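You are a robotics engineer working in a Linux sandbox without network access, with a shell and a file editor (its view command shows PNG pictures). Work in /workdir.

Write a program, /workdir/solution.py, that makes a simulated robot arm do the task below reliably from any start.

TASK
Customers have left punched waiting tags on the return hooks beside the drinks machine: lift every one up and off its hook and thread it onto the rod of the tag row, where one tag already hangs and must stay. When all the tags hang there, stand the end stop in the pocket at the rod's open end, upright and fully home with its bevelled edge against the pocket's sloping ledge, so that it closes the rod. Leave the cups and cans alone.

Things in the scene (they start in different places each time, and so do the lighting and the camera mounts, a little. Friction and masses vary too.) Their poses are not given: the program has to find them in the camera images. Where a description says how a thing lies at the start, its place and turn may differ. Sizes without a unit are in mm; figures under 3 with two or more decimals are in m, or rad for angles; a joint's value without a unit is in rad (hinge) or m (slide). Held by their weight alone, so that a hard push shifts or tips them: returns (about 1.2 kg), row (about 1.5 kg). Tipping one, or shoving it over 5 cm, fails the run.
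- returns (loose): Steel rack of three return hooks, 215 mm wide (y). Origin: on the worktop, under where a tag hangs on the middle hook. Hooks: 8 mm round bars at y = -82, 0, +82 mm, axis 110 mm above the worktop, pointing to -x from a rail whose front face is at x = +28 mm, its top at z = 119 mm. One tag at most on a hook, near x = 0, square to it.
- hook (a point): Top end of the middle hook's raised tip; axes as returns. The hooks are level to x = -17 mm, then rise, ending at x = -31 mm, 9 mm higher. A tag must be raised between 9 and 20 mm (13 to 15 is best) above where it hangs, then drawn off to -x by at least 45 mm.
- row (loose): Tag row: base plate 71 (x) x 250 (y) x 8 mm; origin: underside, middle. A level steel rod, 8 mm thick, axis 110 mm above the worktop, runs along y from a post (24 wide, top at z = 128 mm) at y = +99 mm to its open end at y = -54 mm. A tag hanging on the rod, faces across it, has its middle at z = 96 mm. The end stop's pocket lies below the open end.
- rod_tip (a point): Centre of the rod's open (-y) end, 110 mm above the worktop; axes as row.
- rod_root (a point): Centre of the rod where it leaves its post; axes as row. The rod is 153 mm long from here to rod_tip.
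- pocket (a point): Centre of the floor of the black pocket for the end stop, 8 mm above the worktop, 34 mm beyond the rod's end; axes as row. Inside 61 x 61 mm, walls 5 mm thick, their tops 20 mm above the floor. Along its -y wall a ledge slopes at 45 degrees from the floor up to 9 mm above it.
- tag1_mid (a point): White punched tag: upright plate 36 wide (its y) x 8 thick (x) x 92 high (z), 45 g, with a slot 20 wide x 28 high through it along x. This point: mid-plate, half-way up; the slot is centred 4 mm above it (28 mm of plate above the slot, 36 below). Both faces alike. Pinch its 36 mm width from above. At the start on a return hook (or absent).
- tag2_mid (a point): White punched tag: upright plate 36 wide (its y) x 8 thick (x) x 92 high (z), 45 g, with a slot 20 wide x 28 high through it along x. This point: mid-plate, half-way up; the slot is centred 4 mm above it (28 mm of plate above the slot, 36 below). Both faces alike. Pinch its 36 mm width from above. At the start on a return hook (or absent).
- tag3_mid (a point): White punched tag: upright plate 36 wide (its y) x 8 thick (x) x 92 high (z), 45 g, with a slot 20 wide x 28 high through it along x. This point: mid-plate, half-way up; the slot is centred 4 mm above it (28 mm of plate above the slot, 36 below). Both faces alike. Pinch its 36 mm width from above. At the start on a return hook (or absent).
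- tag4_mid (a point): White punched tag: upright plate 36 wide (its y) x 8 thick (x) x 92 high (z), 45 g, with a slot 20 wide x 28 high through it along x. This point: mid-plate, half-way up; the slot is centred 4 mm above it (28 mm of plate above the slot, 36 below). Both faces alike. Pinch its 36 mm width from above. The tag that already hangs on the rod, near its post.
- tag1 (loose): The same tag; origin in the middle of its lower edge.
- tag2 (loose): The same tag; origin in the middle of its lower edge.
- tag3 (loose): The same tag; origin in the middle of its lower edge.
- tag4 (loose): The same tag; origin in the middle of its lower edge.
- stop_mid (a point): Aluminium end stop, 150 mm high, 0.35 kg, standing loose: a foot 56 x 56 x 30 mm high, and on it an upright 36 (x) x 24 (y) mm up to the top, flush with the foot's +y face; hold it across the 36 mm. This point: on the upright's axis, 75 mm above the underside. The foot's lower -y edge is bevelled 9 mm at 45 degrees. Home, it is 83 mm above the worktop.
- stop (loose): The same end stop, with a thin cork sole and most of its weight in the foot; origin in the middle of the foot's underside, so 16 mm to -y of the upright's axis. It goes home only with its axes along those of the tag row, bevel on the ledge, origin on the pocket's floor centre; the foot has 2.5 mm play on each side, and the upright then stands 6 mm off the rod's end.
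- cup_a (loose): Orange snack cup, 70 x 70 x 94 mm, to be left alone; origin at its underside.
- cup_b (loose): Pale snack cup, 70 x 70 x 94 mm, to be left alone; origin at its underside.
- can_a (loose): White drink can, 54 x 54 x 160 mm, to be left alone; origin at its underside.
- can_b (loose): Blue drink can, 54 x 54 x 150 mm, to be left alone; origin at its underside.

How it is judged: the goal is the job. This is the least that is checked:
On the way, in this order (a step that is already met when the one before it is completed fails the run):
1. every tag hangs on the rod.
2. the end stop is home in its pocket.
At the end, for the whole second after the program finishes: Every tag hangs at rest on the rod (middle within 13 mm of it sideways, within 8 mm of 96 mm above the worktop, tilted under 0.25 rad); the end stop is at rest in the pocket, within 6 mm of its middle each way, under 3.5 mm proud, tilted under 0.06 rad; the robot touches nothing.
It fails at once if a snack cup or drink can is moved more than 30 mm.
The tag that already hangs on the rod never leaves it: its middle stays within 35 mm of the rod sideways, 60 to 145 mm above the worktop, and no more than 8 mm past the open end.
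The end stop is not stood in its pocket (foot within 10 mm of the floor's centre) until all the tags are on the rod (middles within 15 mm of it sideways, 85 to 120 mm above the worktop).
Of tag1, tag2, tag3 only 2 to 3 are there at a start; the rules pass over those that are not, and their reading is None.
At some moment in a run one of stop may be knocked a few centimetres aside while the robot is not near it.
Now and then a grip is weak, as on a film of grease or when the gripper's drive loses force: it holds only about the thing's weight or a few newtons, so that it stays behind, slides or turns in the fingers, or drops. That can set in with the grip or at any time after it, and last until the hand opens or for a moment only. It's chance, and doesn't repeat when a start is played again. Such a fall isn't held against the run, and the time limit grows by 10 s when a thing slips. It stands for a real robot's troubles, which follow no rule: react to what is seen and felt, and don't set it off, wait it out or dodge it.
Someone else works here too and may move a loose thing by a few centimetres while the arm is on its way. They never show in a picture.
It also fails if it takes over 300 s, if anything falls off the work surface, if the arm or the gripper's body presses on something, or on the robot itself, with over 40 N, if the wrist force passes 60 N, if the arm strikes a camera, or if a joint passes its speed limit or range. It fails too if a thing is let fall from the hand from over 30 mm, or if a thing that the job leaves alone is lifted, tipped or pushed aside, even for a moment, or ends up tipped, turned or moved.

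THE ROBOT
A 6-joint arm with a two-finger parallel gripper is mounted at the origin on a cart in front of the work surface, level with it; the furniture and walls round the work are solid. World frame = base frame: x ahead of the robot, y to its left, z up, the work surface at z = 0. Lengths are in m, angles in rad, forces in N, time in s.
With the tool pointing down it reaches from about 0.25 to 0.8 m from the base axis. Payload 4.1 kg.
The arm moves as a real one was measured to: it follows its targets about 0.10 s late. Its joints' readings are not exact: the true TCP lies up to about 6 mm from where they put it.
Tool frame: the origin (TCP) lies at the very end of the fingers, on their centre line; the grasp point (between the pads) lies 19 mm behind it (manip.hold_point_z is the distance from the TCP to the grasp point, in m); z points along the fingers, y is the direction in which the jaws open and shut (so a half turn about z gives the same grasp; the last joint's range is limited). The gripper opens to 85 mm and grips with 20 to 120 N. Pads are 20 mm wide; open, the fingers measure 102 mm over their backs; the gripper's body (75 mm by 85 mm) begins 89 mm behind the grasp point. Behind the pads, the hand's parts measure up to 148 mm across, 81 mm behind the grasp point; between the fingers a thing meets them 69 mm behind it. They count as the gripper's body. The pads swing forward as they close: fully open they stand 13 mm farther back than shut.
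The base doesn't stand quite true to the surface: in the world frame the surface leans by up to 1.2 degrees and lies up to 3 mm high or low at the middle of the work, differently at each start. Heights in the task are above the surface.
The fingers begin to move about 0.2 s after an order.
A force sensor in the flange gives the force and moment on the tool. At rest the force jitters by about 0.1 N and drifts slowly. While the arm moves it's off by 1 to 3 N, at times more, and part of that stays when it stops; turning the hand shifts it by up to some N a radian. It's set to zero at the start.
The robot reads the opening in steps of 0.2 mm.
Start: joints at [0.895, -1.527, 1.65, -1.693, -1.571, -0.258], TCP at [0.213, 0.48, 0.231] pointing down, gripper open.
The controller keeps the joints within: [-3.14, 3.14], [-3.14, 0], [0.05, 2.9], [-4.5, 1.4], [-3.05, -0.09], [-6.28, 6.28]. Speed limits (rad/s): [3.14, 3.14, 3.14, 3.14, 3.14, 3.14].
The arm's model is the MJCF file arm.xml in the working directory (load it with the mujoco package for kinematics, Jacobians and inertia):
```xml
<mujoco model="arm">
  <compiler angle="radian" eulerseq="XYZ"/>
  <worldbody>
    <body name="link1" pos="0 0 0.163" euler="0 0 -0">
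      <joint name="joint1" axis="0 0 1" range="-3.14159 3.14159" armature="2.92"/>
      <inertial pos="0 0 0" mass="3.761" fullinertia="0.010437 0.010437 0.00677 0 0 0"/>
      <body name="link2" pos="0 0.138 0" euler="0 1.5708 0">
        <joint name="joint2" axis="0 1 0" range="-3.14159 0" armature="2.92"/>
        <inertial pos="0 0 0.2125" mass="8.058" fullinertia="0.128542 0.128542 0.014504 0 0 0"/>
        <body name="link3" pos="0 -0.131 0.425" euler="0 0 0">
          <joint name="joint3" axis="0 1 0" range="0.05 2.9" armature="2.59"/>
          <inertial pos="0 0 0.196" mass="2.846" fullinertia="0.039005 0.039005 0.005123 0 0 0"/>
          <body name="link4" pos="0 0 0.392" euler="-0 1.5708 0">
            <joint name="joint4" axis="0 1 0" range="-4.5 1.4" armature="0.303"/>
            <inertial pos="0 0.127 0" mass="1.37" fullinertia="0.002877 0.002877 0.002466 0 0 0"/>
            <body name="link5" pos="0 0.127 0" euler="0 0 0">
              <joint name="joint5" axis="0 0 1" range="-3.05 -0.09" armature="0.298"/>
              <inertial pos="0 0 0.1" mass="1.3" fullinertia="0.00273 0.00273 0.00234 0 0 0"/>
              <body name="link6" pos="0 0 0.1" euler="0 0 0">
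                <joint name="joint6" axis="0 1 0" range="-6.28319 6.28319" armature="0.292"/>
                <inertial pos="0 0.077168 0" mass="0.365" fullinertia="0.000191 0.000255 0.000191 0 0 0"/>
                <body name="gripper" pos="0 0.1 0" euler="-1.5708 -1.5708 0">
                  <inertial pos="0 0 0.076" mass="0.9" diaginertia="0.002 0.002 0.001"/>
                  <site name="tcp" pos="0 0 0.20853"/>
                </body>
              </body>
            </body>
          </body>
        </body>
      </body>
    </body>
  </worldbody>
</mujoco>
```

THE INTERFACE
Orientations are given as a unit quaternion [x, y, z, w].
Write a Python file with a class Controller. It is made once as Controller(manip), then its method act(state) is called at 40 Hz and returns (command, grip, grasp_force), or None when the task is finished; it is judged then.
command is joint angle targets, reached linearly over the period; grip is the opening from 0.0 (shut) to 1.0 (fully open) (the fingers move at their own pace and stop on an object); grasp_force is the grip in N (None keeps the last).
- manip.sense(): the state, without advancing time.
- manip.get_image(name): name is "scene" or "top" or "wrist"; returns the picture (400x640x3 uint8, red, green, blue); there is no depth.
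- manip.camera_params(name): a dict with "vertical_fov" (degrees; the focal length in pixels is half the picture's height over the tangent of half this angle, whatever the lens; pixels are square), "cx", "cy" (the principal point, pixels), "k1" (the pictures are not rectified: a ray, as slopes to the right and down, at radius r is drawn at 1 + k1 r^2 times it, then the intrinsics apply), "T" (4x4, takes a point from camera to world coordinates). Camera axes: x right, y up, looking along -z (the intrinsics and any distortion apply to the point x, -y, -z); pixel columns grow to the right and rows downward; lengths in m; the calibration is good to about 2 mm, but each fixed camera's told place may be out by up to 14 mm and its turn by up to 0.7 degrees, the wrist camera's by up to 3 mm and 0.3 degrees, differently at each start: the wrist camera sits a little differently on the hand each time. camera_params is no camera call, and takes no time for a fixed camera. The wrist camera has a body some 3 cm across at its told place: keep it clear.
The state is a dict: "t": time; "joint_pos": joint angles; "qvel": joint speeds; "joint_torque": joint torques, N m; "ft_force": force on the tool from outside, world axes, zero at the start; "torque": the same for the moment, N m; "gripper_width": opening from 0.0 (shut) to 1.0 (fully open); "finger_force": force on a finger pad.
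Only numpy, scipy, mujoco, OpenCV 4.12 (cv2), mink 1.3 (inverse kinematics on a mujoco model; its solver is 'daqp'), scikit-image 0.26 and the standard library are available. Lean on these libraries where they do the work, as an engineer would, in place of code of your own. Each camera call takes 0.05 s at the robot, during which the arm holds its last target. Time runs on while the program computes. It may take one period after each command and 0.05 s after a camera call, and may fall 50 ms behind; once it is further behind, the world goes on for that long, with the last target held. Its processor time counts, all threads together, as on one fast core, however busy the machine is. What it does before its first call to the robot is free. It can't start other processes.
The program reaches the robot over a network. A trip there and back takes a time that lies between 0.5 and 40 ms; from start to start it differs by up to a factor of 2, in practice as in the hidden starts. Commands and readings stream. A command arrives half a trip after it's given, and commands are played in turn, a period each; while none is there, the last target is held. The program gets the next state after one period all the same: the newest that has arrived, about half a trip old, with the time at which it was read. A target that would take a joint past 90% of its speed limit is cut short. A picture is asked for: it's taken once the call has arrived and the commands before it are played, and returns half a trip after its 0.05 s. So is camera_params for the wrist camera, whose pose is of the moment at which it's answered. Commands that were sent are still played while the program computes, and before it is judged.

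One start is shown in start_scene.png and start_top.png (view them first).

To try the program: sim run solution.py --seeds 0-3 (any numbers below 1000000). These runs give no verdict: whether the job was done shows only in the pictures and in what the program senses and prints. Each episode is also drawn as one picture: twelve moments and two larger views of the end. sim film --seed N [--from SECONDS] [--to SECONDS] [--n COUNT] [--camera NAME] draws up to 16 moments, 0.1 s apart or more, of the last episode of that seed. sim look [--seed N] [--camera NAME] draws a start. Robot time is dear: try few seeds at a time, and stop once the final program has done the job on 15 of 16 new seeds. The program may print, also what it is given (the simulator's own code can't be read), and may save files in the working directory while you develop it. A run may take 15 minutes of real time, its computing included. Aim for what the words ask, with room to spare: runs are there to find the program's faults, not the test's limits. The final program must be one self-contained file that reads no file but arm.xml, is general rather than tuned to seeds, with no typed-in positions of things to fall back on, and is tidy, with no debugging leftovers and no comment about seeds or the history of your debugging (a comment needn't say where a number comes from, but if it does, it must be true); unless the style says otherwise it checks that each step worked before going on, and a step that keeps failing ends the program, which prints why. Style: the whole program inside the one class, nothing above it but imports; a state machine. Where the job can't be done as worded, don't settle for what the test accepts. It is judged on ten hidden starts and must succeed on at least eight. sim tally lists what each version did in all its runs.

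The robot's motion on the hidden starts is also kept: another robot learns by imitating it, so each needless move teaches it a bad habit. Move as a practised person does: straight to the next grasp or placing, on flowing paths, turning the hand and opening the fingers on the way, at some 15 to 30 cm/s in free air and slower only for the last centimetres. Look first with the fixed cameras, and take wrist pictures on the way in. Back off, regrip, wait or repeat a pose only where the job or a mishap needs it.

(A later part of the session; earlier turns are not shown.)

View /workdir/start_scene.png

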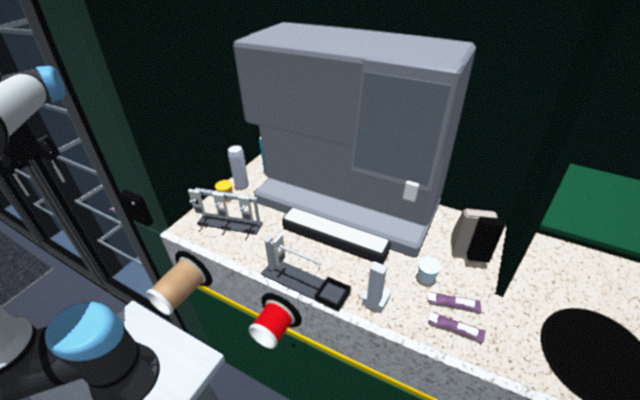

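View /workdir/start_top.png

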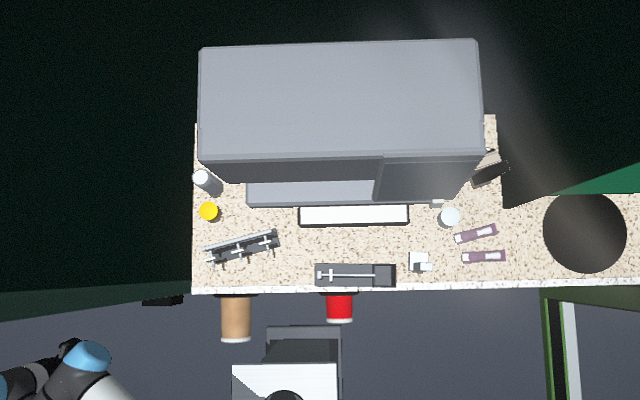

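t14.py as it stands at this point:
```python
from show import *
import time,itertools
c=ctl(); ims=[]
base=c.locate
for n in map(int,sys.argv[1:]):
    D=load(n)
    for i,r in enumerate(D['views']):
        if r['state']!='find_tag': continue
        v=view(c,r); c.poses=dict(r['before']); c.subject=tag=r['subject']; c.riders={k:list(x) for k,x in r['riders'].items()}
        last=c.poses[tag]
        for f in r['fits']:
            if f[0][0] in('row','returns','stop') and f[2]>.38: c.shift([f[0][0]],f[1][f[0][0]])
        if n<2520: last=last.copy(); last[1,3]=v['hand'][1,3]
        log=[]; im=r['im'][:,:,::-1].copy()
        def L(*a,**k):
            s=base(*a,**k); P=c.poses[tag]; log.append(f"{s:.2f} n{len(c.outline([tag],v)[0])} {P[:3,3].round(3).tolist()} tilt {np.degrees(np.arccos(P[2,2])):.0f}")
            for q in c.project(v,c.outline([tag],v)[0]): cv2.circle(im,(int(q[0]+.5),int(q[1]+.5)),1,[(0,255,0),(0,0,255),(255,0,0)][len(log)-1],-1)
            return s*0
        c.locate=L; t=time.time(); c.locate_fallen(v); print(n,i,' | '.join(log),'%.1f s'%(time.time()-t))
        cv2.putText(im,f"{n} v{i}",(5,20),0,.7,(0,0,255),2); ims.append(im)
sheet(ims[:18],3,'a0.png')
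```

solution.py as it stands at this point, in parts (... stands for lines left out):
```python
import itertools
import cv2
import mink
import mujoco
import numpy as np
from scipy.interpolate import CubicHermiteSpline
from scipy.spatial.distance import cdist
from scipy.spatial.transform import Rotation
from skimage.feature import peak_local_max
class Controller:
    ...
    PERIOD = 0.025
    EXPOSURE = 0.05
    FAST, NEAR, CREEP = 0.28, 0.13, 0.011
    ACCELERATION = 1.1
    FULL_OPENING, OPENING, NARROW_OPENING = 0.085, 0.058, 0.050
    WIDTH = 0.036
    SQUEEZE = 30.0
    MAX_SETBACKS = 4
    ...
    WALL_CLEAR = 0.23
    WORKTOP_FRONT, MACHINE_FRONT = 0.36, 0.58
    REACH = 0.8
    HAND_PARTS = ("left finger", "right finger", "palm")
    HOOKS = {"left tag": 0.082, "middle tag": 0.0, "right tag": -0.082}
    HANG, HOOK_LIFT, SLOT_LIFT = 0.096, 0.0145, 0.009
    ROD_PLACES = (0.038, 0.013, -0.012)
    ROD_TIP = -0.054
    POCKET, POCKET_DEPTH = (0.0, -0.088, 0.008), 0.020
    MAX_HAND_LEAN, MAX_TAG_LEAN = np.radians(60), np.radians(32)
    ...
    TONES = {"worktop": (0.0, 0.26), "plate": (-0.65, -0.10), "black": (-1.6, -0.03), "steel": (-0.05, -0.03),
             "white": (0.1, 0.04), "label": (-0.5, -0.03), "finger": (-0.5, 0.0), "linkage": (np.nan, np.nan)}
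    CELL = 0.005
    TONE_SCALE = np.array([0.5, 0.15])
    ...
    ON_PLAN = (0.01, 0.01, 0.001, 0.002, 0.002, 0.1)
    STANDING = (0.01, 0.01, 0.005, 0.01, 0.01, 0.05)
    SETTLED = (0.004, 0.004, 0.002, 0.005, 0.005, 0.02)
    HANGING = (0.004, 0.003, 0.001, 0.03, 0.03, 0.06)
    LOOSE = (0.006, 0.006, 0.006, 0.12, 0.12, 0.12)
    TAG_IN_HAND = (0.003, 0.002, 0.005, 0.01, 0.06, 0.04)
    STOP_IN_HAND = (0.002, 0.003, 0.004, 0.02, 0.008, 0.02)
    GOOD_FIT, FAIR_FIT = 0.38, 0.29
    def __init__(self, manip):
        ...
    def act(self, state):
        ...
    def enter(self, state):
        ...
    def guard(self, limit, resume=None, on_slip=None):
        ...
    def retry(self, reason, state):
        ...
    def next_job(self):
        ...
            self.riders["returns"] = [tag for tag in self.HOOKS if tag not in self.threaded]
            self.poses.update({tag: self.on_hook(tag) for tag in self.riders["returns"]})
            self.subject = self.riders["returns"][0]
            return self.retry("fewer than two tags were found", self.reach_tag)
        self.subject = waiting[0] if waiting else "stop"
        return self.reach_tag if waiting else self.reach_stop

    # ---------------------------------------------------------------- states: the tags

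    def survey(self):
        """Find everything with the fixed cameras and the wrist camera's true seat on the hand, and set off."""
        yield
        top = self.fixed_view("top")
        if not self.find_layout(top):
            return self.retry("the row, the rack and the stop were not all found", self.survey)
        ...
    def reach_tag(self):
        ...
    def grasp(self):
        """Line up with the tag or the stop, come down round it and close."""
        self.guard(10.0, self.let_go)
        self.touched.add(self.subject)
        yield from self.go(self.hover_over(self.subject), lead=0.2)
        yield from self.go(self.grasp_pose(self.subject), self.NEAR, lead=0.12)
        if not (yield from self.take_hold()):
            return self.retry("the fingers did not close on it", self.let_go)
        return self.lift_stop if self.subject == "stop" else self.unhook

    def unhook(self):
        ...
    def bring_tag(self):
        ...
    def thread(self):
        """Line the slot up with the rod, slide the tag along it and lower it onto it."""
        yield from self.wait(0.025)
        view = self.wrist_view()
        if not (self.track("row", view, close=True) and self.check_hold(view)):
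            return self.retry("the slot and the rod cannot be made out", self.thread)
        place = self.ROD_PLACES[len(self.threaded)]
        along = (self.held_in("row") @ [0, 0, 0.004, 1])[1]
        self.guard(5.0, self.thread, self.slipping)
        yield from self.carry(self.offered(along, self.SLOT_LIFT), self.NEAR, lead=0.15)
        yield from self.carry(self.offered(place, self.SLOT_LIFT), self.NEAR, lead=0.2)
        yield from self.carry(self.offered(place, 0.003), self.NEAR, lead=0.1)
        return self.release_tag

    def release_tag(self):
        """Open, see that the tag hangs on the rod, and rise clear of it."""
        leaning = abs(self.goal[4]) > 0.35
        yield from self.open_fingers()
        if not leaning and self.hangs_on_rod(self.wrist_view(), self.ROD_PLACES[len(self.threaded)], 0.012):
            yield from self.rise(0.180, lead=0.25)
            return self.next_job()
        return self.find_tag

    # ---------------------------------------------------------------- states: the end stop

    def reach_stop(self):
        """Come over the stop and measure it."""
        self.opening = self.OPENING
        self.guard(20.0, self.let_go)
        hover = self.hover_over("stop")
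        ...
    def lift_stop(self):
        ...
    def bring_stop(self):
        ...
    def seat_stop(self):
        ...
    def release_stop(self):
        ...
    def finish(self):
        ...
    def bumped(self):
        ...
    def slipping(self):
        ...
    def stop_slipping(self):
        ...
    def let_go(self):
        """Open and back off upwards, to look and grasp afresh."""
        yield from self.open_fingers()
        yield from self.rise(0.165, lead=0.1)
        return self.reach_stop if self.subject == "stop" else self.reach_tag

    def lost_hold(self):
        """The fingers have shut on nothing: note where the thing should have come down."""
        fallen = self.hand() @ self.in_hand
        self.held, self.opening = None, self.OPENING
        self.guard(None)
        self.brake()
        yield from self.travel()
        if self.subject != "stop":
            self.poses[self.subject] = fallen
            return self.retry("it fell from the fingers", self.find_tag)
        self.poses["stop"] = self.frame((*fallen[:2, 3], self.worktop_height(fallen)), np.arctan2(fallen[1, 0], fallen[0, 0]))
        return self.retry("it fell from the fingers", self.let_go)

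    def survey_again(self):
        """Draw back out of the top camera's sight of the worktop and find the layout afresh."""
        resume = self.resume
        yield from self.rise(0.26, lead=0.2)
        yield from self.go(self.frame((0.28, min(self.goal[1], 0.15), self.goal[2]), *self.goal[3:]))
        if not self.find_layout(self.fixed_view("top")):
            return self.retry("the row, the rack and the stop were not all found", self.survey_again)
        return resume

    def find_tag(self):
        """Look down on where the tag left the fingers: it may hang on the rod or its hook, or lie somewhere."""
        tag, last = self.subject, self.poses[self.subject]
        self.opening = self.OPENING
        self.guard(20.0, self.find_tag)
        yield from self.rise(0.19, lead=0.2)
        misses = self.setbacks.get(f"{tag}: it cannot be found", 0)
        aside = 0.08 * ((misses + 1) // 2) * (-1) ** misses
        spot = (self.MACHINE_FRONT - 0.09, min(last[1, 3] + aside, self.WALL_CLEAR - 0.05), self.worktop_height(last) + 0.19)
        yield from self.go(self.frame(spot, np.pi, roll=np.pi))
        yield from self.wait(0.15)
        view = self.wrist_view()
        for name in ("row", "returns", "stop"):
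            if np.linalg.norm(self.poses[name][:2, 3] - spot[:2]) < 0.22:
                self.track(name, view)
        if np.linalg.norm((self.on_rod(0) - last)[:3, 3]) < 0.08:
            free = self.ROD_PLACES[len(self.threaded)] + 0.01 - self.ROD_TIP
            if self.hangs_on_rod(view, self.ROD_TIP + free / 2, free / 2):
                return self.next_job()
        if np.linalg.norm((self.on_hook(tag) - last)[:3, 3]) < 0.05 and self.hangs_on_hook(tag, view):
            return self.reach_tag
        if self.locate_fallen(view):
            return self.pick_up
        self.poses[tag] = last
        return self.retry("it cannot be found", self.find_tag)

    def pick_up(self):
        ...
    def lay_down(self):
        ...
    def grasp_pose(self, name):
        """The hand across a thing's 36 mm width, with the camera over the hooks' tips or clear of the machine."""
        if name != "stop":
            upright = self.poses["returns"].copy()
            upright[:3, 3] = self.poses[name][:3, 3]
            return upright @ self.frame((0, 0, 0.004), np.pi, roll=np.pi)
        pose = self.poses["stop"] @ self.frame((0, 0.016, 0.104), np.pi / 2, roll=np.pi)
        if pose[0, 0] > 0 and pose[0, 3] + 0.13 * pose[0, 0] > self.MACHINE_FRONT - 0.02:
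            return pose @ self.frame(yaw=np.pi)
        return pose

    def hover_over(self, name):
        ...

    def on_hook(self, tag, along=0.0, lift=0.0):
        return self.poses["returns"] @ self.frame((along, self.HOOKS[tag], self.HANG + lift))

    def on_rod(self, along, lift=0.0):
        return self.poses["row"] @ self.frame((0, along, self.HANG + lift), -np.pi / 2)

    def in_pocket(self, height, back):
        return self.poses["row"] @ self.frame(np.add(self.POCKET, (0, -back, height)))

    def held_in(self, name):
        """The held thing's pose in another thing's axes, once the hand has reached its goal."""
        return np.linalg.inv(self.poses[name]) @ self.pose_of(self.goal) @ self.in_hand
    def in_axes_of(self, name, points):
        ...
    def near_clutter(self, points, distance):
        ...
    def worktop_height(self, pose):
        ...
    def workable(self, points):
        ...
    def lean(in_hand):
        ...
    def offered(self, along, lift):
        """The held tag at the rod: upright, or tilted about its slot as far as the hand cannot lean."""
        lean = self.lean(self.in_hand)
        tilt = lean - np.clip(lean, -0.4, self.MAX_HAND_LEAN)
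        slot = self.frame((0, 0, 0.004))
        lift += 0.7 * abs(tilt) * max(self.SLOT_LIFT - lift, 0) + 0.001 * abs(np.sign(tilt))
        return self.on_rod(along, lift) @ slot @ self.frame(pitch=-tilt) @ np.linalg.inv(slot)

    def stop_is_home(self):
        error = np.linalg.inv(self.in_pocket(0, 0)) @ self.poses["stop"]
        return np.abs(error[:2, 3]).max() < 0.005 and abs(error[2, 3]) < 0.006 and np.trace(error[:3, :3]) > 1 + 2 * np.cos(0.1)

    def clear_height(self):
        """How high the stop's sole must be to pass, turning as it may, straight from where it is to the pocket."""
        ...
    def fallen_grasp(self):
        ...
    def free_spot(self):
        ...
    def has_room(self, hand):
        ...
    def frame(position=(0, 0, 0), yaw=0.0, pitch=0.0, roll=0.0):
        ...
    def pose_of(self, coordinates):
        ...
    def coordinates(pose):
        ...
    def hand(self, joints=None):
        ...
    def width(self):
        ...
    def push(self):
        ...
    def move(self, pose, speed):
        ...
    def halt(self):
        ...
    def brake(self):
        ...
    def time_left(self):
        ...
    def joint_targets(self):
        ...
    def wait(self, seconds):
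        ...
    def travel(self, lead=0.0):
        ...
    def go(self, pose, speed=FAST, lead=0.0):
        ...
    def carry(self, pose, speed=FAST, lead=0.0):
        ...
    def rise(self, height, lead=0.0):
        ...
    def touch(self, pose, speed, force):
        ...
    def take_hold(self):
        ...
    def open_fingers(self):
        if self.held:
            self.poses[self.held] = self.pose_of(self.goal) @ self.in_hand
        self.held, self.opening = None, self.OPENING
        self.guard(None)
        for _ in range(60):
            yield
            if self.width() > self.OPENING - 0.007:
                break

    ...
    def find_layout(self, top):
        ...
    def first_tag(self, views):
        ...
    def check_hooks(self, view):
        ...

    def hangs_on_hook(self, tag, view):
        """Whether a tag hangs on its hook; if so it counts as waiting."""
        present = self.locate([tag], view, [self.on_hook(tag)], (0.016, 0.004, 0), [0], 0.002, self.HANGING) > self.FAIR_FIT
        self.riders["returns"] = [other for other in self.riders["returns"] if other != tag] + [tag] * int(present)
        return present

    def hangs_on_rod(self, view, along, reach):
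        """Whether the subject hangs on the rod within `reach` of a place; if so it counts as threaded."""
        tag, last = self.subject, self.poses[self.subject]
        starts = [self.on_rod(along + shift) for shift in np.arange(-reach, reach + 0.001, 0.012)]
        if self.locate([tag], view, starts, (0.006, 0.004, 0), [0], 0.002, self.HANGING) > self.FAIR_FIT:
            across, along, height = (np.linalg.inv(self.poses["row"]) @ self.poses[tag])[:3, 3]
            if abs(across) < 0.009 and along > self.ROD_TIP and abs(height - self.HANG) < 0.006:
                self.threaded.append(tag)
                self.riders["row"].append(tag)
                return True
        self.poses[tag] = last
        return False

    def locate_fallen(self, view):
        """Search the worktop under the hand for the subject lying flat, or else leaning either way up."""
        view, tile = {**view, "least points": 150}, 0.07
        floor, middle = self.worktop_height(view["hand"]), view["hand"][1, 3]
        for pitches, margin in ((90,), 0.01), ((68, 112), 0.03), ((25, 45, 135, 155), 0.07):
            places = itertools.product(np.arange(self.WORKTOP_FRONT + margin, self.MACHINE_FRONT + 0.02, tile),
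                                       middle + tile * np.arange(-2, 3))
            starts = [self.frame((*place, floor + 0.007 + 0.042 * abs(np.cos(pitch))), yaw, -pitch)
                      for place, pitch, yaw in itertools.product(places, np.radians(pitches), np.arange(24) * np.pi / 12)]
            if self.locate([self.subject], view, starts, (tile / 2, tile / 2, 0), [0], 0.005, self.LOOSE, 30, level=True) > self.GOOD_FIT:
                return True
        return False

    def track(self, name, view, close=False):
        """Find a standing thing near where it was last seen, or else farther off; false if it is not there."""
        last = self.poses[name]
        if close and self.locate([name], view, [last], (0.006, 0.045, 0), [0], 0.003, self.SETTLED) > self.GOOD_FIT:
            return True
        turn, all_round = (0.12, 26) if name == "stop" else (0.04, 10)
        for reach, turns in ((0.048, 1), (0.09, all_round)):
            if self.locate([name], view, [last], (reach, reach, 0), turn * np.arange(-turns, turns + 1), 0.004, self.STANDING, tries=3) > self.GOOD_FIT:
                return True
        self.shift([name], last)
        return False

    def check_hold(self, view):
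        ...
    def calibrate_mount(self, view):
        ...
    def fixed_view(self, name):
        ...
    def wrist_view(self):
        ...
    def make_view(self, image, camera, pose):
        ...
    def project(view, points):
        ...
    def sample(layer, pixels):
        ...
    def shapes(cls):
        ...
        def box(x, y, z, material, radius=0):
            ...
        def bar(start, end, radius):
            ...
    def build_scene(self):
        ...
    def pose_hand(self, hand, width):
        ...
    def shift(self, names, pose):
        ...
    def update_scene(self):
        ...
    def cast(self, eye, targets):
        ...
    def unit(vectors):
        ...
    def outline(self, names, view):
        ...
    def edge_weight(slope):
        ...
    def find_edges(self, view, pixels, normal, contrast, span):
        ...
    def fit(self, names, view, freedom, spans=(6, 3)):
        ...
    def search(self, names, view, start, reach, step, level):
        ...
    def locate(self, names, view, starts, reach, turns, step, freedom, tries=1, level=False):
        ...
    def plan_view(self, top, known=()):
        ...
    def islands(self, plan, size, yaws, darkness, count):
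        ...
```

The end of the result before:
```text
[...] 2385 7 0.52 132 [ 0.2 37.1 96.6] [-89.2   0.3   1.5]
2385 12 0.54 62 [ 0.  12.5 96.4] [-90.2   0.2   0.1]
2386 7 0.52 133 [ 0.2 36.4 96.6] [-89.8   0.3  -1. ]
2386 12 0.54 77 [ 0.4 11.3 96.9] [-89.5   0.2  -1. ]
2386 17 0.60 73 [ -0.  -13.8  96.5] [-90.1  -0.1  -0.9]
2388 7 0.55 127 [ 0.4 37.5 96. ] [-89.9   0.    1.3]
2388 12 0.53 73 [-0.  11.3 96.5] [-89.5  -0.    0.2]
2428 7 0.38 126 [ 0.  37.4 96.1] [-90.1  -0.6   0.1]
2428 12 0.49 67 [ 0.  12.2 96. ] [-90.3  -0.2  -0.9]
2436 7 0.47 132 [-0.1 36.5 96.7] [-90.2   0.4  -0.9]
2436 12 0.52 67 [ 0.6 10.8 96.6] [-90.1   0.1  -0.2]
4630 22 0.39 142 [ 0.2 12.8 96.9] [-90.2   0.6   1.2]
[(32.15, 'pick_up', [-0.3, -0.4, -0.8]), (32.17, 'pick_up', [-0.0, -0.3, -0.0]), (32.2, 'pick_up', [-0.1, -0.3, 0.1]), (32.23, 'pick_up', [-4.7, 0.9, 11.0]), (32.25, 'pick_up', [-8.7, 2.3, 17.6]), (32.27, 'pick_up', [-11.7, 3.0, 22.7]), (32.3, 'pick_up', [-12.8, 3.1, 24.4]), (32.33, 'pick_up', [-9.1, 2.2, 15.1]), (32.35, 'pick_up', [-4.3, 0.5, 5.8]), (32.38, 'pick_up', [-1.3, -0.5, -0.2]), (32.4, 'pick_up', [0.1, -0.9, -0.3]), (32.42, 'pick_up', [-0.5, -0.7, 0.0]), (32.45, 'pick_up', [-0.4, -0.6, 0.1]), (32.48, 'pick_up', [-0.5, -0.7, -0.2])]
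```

```bash
cd /workdir && python3 - <<'E'
s=open('solution.py').read()
def rep(a,b,n=1):
    global s
    assert s.count(a)==n,(a,s.count(a))
    s=s.replace(a,b)
def cut(a,b,new):
    global s
    i=s.index(a); j=s.index(b,i); s=s[:i]+new+s[j:]
cut('    def release_tag','    # ---------------------------------------------------------------- states: the end stop','''    def release_tag(self):
        """Open, see that the tag hangs well on the rod, and rise clear of it."""
        leaning = abs(self.goal[4]) > 0.35
        yield from self.open_fingers()
        if leaning or not (self.hangs_on_rod(self.wrist_view(), [self.next_place()], [0]) and self.hangs_well()):
            return self.check_rod
        yield from self.rise(0.180, lead=0.25)
        return self.tick_off()

''')
rep('''    # ---------------------------------------------------------------- states: the tags
''','''    def tick_off(self):
        self.threaded.append(self.subject)
        self.riders["row"].append(self.subject)
        return self.next_job()

    def seek(self):
        """The state that looks for the subject, chosen by where it left the fingers."""
        if self.subject == "stop":
            return self.reach_stop
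        position = self.poses[self.subject][:3, 3]
        across, along, height = self.in_axes_of("row", position)
        if abs(across) < 0.02 and along > self.ROD_TIP - 0.01 and abs(height - self.HANG) < 0.04:
            return self.check_rod
        if np.linalg.norm(position - self.on_hook(self.subject)[:3, 3]) < 0.06:
            self.poses[self.subject] = self.on_hook(self.subject)
            return self.reach_tag
        return self.find_tag

    # ---------------------------------------------------------------- states: the tags
''')
rep('''        self.touched.add(self.subject)
''','''        self.touched.add(self.subject)
        hooked = self.subject in self.riders["returns"]
''')
rep('''        return self.lift_stop if self.subject == "stop" else self.unhook''','''        return self.lift_stop if self.subject == "stop" else self.unhook if hooked else self.thread''')
rep('''        place = self.ROD_PLACES[len(self.threaded)]
        along = (self''','''        place = self.next_place()
        along = (self''')
rep('''        return self.reach_stop if self.subject == "stop" else self.reach_tag
''','''        return self.seek()
''')
cut('''        if self.subject != "stop":
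            self.poses[self.subject] = fallen''','    def survey_again','''        if self.subject == "stop":
            fallen = self.frame((*fallen[:2, 3], self.worktop_height(fallen)), np.arctan2(fallen[1, 0], fallen[0, 0]))
        self.poses[self.subject] = fallen
        return self.retry("it fell from the fingers", self.let_go)

''')
rep('''        self.held, self.opening = None, self.OPENING
        self.guard(None)
        self.brake()''','''        self.held, self.opening = None, self.OPENING
        self.guard(None)
        self.brake()''')
rep('''    def find_tag(self):
        """Look down on where the tag left the fingers: it may hang on the rod or its hook, or lie somewhere."""''','''    def check_rod(self):
        """Look at a tag that came down on the rod unguided, and take it again unless it hangs well."""
        tag, place = self.subject, self.next_place()
        self.guard(20.0, self.check_rod)
        self.poses[tag] = self.on_rod(np.clip(self.in_axes_of("row", self.poses[tag][:3, 3])[1], self.ROD_TIP, place))
        yield from self.rise(0.165, lead=0.2)
        yield from self.go(self.hover_over(tag))
        yield from self.wait(0.3)
        view = self.wrist_view()
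        self.track("row", view, close=True)
        if not self.hangs_on_rod(view, np.arange(place + 0.012, self.ROD_TIP, -0.012), 0.18 * np.arange(-2, 3)):
            return self.retry("it is not on the rod", self.find_tag)
        return self.tick_off() if self.hangs_well() else self.retry("it hangs askew or short of its place", self.grasp)

    def find_tag(self):
        """Look down on the worktop round where the tag left the fingers."""''')
cut('''        if np.linalg.norm((self.on_rod(0) - last)''','''        if self.locate_fallen(view)''','')
cut('    def hangs_on_rod','    def locate_fallen','''    def hangs_on_rod(self, view, places, angles):
        """Whether the subject hangs on the rod near one of the places, swung and turned by any of the angles."""
        tag, last = self.subject, self.poses[self.subject]
        starts = [self.on_rod(place) @ self.frame(roll=swing) for place in places for swing in angles]
        if self.locate([tag], {**view, "least points": 60}, starts, (0.008, 0.004, 0), angles, 0.002, self.HANGING, 3) > self.FAIR_FIT:
            across, along, height = self.in_axes_of("row", self.poses[tag][:3, 3])
            if abs(across) < 0.009 and along > self.ROD_TIP and abs(height - self.HANG) < 0.006:
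                return True
        self.poses[tag] = last
        return False

''')
rep('''    def stop_is_home(self):''','''    def hangs_well(self):
        error = np.linalg.inv(self.on_rod(self.next_place())) @ self.poses[self.subject]
        return error[0, 3] < 0.009 and error[2, 2] > np.cos(0.15)

    def stop_is_home(self):''')
rep('''    def in_pocket(self''','''    def next_place(self):
        return self.ROD_PLACES[len(self.threaded)]

    def in_pocket(self''')
rep('''            upright = self.poses["returns"].copy()
            upright[:3, 3] = self.poses[name][:3, 3]
            return upright @ self.frame((0, 0, 0.004), np.pi, roll=np.pi)''','''            pose = self.poses[name].copy()
            if name in self.riders["returns"]:
                pose[:3, :3] = self.poses["returns"][:3, :3]
            return pose @ self.frame((0, 0, 0.004), np.pi, roll=np.pi)''')
rep("((25, 45, 135, 155), 0.07)","((12, 30, 48, 132, 150, 168), 0.06)")
open('solution.py','w').write(s)
E
python3 t14.py 4632 4629 4628
```

View /workdir/a0.png

```text
4632 7 0.21 n109 [0.456, 0.136, 0.009] tilt 89 | 0.30 n68 [0.55, -0.102, 0.026] tilt 66 | 0.33 n149 [0.435, 0.052, 0.052] tilt 172 6.9 s
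4632 8 0.20 n158 [0.444, 0.066, 0.008] tilt 92 | 0.30 n66 [0.555, -0.079, 0.023] tilt 71 | 0.35 n164 [0.434, 0.024, 0.043] tilt 138 5.6 s
4632 9 0.22 n149 [0.367, 0.1, 0.006] tilt 89 | 0.24 n166 [0.375, 0.154, 0.025] tilt 112 | 0.26 n151 [0.434, 0.041, 0.05] tilt 15 6.1 s
4632 10 0.22 n154 [0.366, -0.182, 0.004] tilt 88 | 0.28 n111 [0.542, -0.159, 0.025] tilt 112 | 0.33 n154 [0.433, 0.018, 0.048] tilt 32 6.2 s
4632 11 0.24 n146 [0.368, 0.154, 0.009] tilt 89 | 0.23 n135 [0.442, 0.021, 0.025] tilt 69 | 0.36 n147 [0.424, 0.308, 0.049] tilt 29 5.9 s
4629 5 0.24 n187 [0.41, 0.299, 0.006] tilt 90 | 0.31 n173 [0.423, 0.318, 0.024] tilt 67 | 0.35 n154 [0.423, 0.307, 0.04] tilt 29 5.4 s
4629 6 0.27 n157 [0.367, 0.1, 0.0] tilt 87 | 0.29 n156 [0.379, -0.078, 0.017] tilt 72 | 0.31 n135 [0.561, -0.096, 0.04] tilt 144 5.5 s
4629 7 0.28 n175 [0.54, 0.3, 0.003] tilt 90 | 0.32 n172 [0.423, 0.326, 0.017] tilt 72 | 0.37 n148 [0.423, 0.306, 0.037] tilt 24 6.3 s
4629 9 0.33 n199 [0.451, 0.301, 0.002] tilt 88 | 0.35 n181 [0.423, 0.327, 0.013] tilt 74 | 0.24 n106 [0.424, 0.277, 0.04] tilt 15 5.7 s
4629 10 0.30 n202 [0.447, 0.301, 0.001] tilt 91 | 0.31 n166 [0.423, 0.322, 0.017] tilt 68 | 0.37 n156 [0.423, 0.31, 0.036] tilt 31 6.6 s
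4628 5 0.26 n146 [0.366, -0.16, 0.014] tilt 89 | 0.30 n152 [0.498, 0.049, 0.025] tilt 69 | 0.29 n111 [0.56, -0.231, 0.043] tilt 150 7.0 s
4628 6 0.26 n180 [0.577, -0.178, 0.009] tilt 90 | 0.22 n181 [0.367, -0.168, 0.021] tilt 106 | 0.36 n136 [0.56, -0.347, 0.042] tilt 145 6.4 s
4628 7 0.26 n163 [0.366, -0.147, 0.009] tilt 91 | 0.25 n173 [0.368, 0.131, 0.022] tilt 68 | 0.31 n115 [0.559, -0.164, 0.045] tilt 148 6.5 s
4628 8 0.25 n177 [0.576, -0.258, 0.012] tilt 91 | 0.22 n148 [0.367, -0.222, 0.022] tilt 106 | 0.36 n126 [0.555, -0.119, 0.05] tilt 147 6.9 s
4628 9 0.32 n125 [0.473, 0.209, 0.009] tilt 99 | 0.27 n157 [0.47, 0.028, 0.021] tilt 113 | 0.26 n117 [0.56, -0.08, 0.043] tilt 151 6.8 s
```

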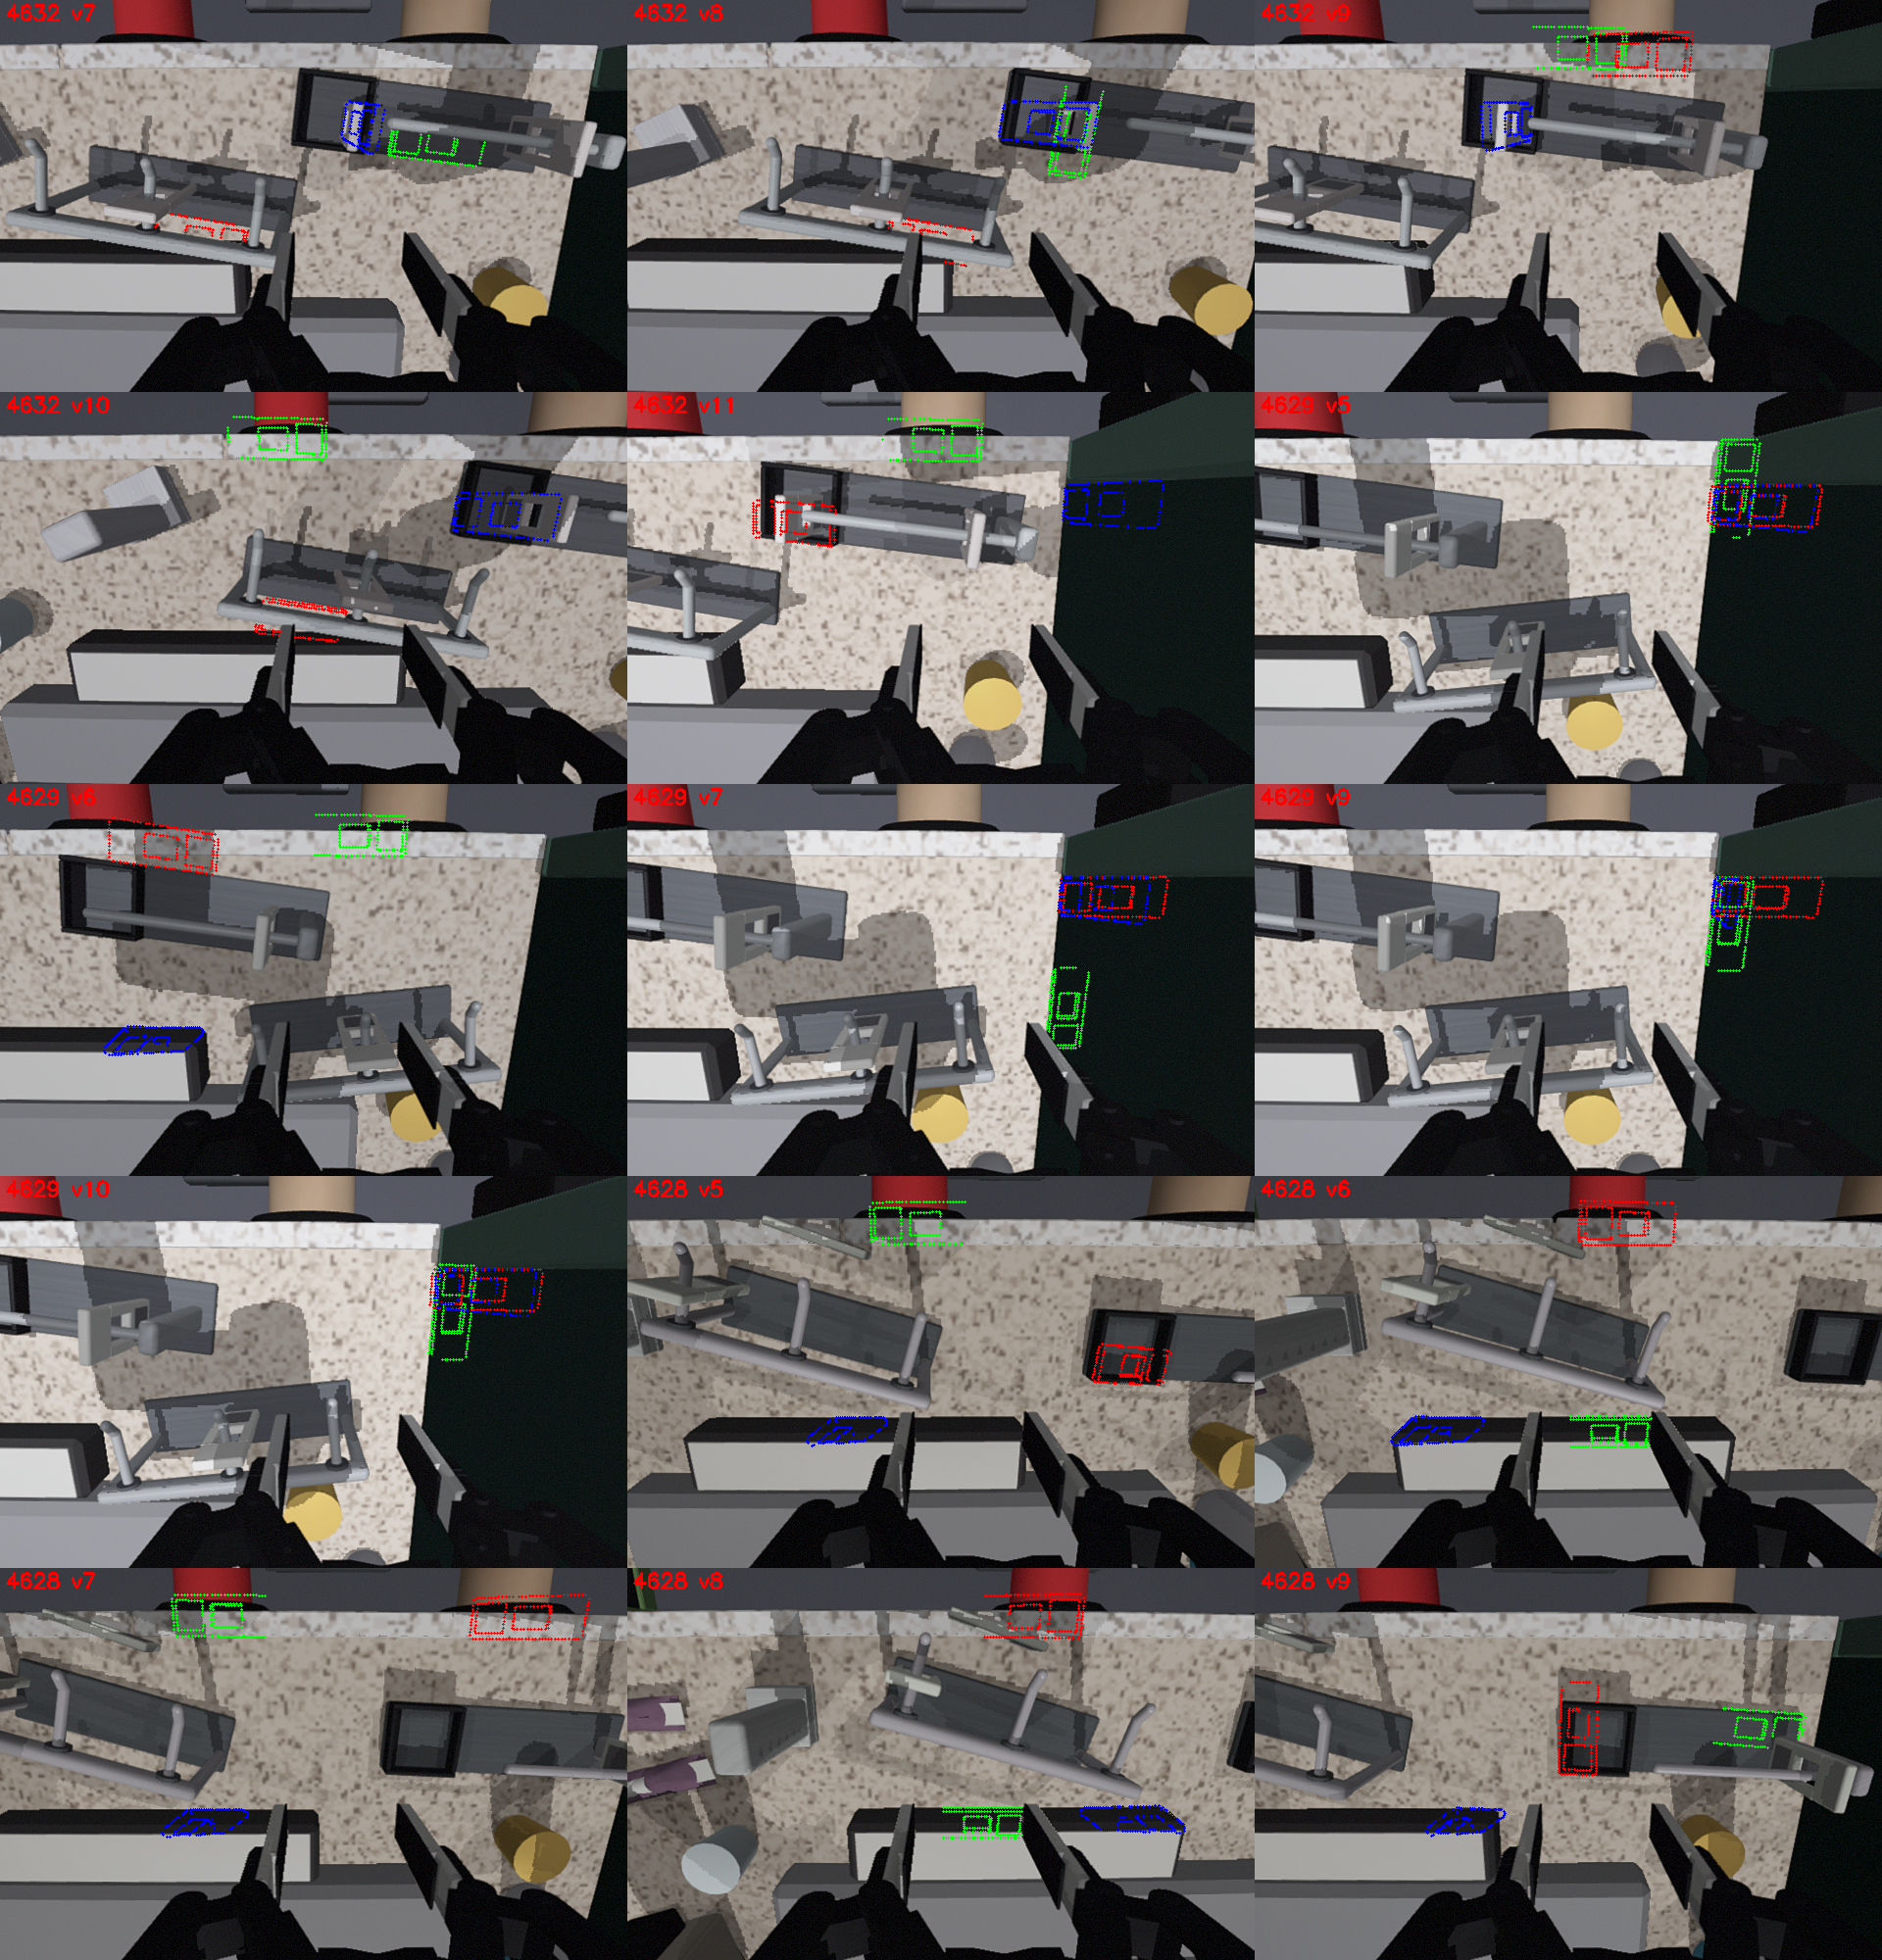

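```bash
cd /workdir && python3 - <<'E'
s=open('solution.py').read()
def rep(a,b,n=1):
    global s
    assert s.count(a)==n,(a,s.count(a))
    s=s.replace(a,b)
def cut(a,b,new):
    global s
    i=s.index(a); j=s.index(b,i); s=s[:i]+new+s[j:]
cut('    def locate_fallen','    def track(','''    def locate_fallen(self, view, last):
        """Search the worktop under the hand for the subject lying flat, standing where it fell, or leaning."""
        tile, floor, turns = 0.07, self.worktop_height(last), np.arange(24) * np.pi / 12
        tiles = list(itertools.product(np.arange(self.WORKTOP_FRONT + 0.01, self.MACHINE_FRONT, tile),
                                       view["hand"][1, 3] + tile * np.arange(-2, 3)))
        for places, pitches, least in (tiles, (90,), 150), ([last[:2, 3]], (0, 12), 100), (tiles, (68, 112, 40, 140), 170):
            starts = [self.frame((*place, floor + 0.007 + 0.044 * abs(np.cos(pitch))), turn, -pitch)
                      for place, pitch, turn in itertools.product(places, np.radians(pitches), turns)]
            score = self.locate([self.subject], {**view, "least points": least}, starts, (tile / 2, tile / 2, 0), [0],
                                0.005, self.LOOSE, tries=30, level=True)
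            if score > self.GOOD_FIT and self.workable(self.poses[self.subject][:3, 3]):
                return True
        return False

''')
rep("if self.locate_fallen(view):","if self.locate_fallen(view, last):")
open('solution.py','w').write(s)
E
sed -i 's/c.locate_fallen(v)/c.locate_fallen(v,last)/' t14.py; python3 t14.py 4632 4629 4628
```

View /workdir/a0.png

```text
4632 7 0.21 n163 [0.366, -0.142, 0.005] tilt 88 | 0.62 n78 [0.433, 0.043, 0.055] tilt 1 | 0.35 n138 [0.44, 0.02, 0.04] tilt 36 3.5 s
4632 8 0.21 n142 [0.446, 0.038, 0.008] tilt 90 | 0.69 n149 [0.433, 0.043, 0.056] tilt 1 | 0.30 n154 [0.44, 0.024, 0.041] tilt 43 3.6 s
4632 9 0.24 n145 [0.367, 0.1, 0.006] tilt 91 | 0.61 n113 [0.434, 0.042, 0.053] tilt 1 | 0.24 n204 [0.413, 0.02, 0.029] tilt 105 3.7 s
4632 10 0.21 n144 [0.344, -0.092, 0.01] tilt 90 | 0.71 n160 [0.433, 0.044, 0.056] tilt 1 | 0.25 n147 [0.44, 0.021, 0.04] tilt 35 3.8 s
4632 11 0.29 n199 [0.449, 0.302, 0.008] tilt 89 | 0.63 n134 [0.434, 0.041, 0.054] tilt 1 | 0.23 n163 [0.428, 0.004, 0.045] tilt 140 3.4 s
4629 5 0.30 n191 [0.476, 0.299, 0.006] tilt 90 | 0.22 n86 [0.507, 0.189, 0.046] tilt 9 | 0.34 n156 [0.423, 0.312, 0.038] tilt 38 3.2 s
4629 6 0.27 n157 [0.367, 0.1, -0.001] tilt 87 | 0.25 n71 [0.509, 0.164, 0.047] tilt 19 | 0.20 n123 [0.442, 0.051, 0.036] tilt 38 3.4 s
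4629 7 0.30 n175 [0.537, 0.158, 0.004] tilt 91 | 0.24 n116 [0.506, 0.188, 0.047] tilt 5 | 0.34 n156 [0.423, 0.313, 0.04] tilt 41 3.2 s
4629 9 0.30 n179 [0.423, 0.33, -0.002] tilt 93 | 0.36 n93 [0.413, 0.301, 0.037] tilt 4 | 0.37 n160 [0.423, 0.314, 0.031] tilt 37 3.3 s
4629 10 0.32 n180 [0.423, 0.331, -0.005] tilt 92 | 0.45 n117 [0.424, 0.28, 0.038] tilt 12 | 0.31 n156 [0.423, 0.315, 0.028] tilt 35 3.3 s
4628 5 0.25 n146 [0.366, -0.161, 0.013] tilt 89 | 0.29 n111 [0.463, -0.159, 0.051] tilt 13 | 0.23 n158 [0.461, 0.041, 0.044] tilt 46 3.3 s
4628 6 0.25 n152 [0.467, -0.186, 0.009] tilt 91 | 0.27 n77 [0.463, -0.163, 0.053] tilt 5 | 0.23 n175 [0.368, -0.178, 0.042] tilt 37 3.5 s
4628 7 0.26 n191 [0.466, -0.188, 0.012] tilt 88 | 0.27 n90 [0.454, -0.164, 0.055] tilt 13 | 0.30 n141 [0.46, 0.032, 0.047] tilt 28 3.8 s
4628 8 0.25 n154 [0.466, -0.189, 0.011] tilt 85 | 0.27 n87 [0.461, -0.166, 0.055] tilt 1 | 0.23 n159 [0.368, -0.181, 0.042] tilt 41 3.8 s
4628 9 0.28 n149 [0.472, 0.206, 0.012] tilt 91 | 0.17 n128 [0.463, -0.135, 0.051] tilt 11 | 0.33 n138 [0.461, 0.038, 0.044] tilt 34 4.2 s
```

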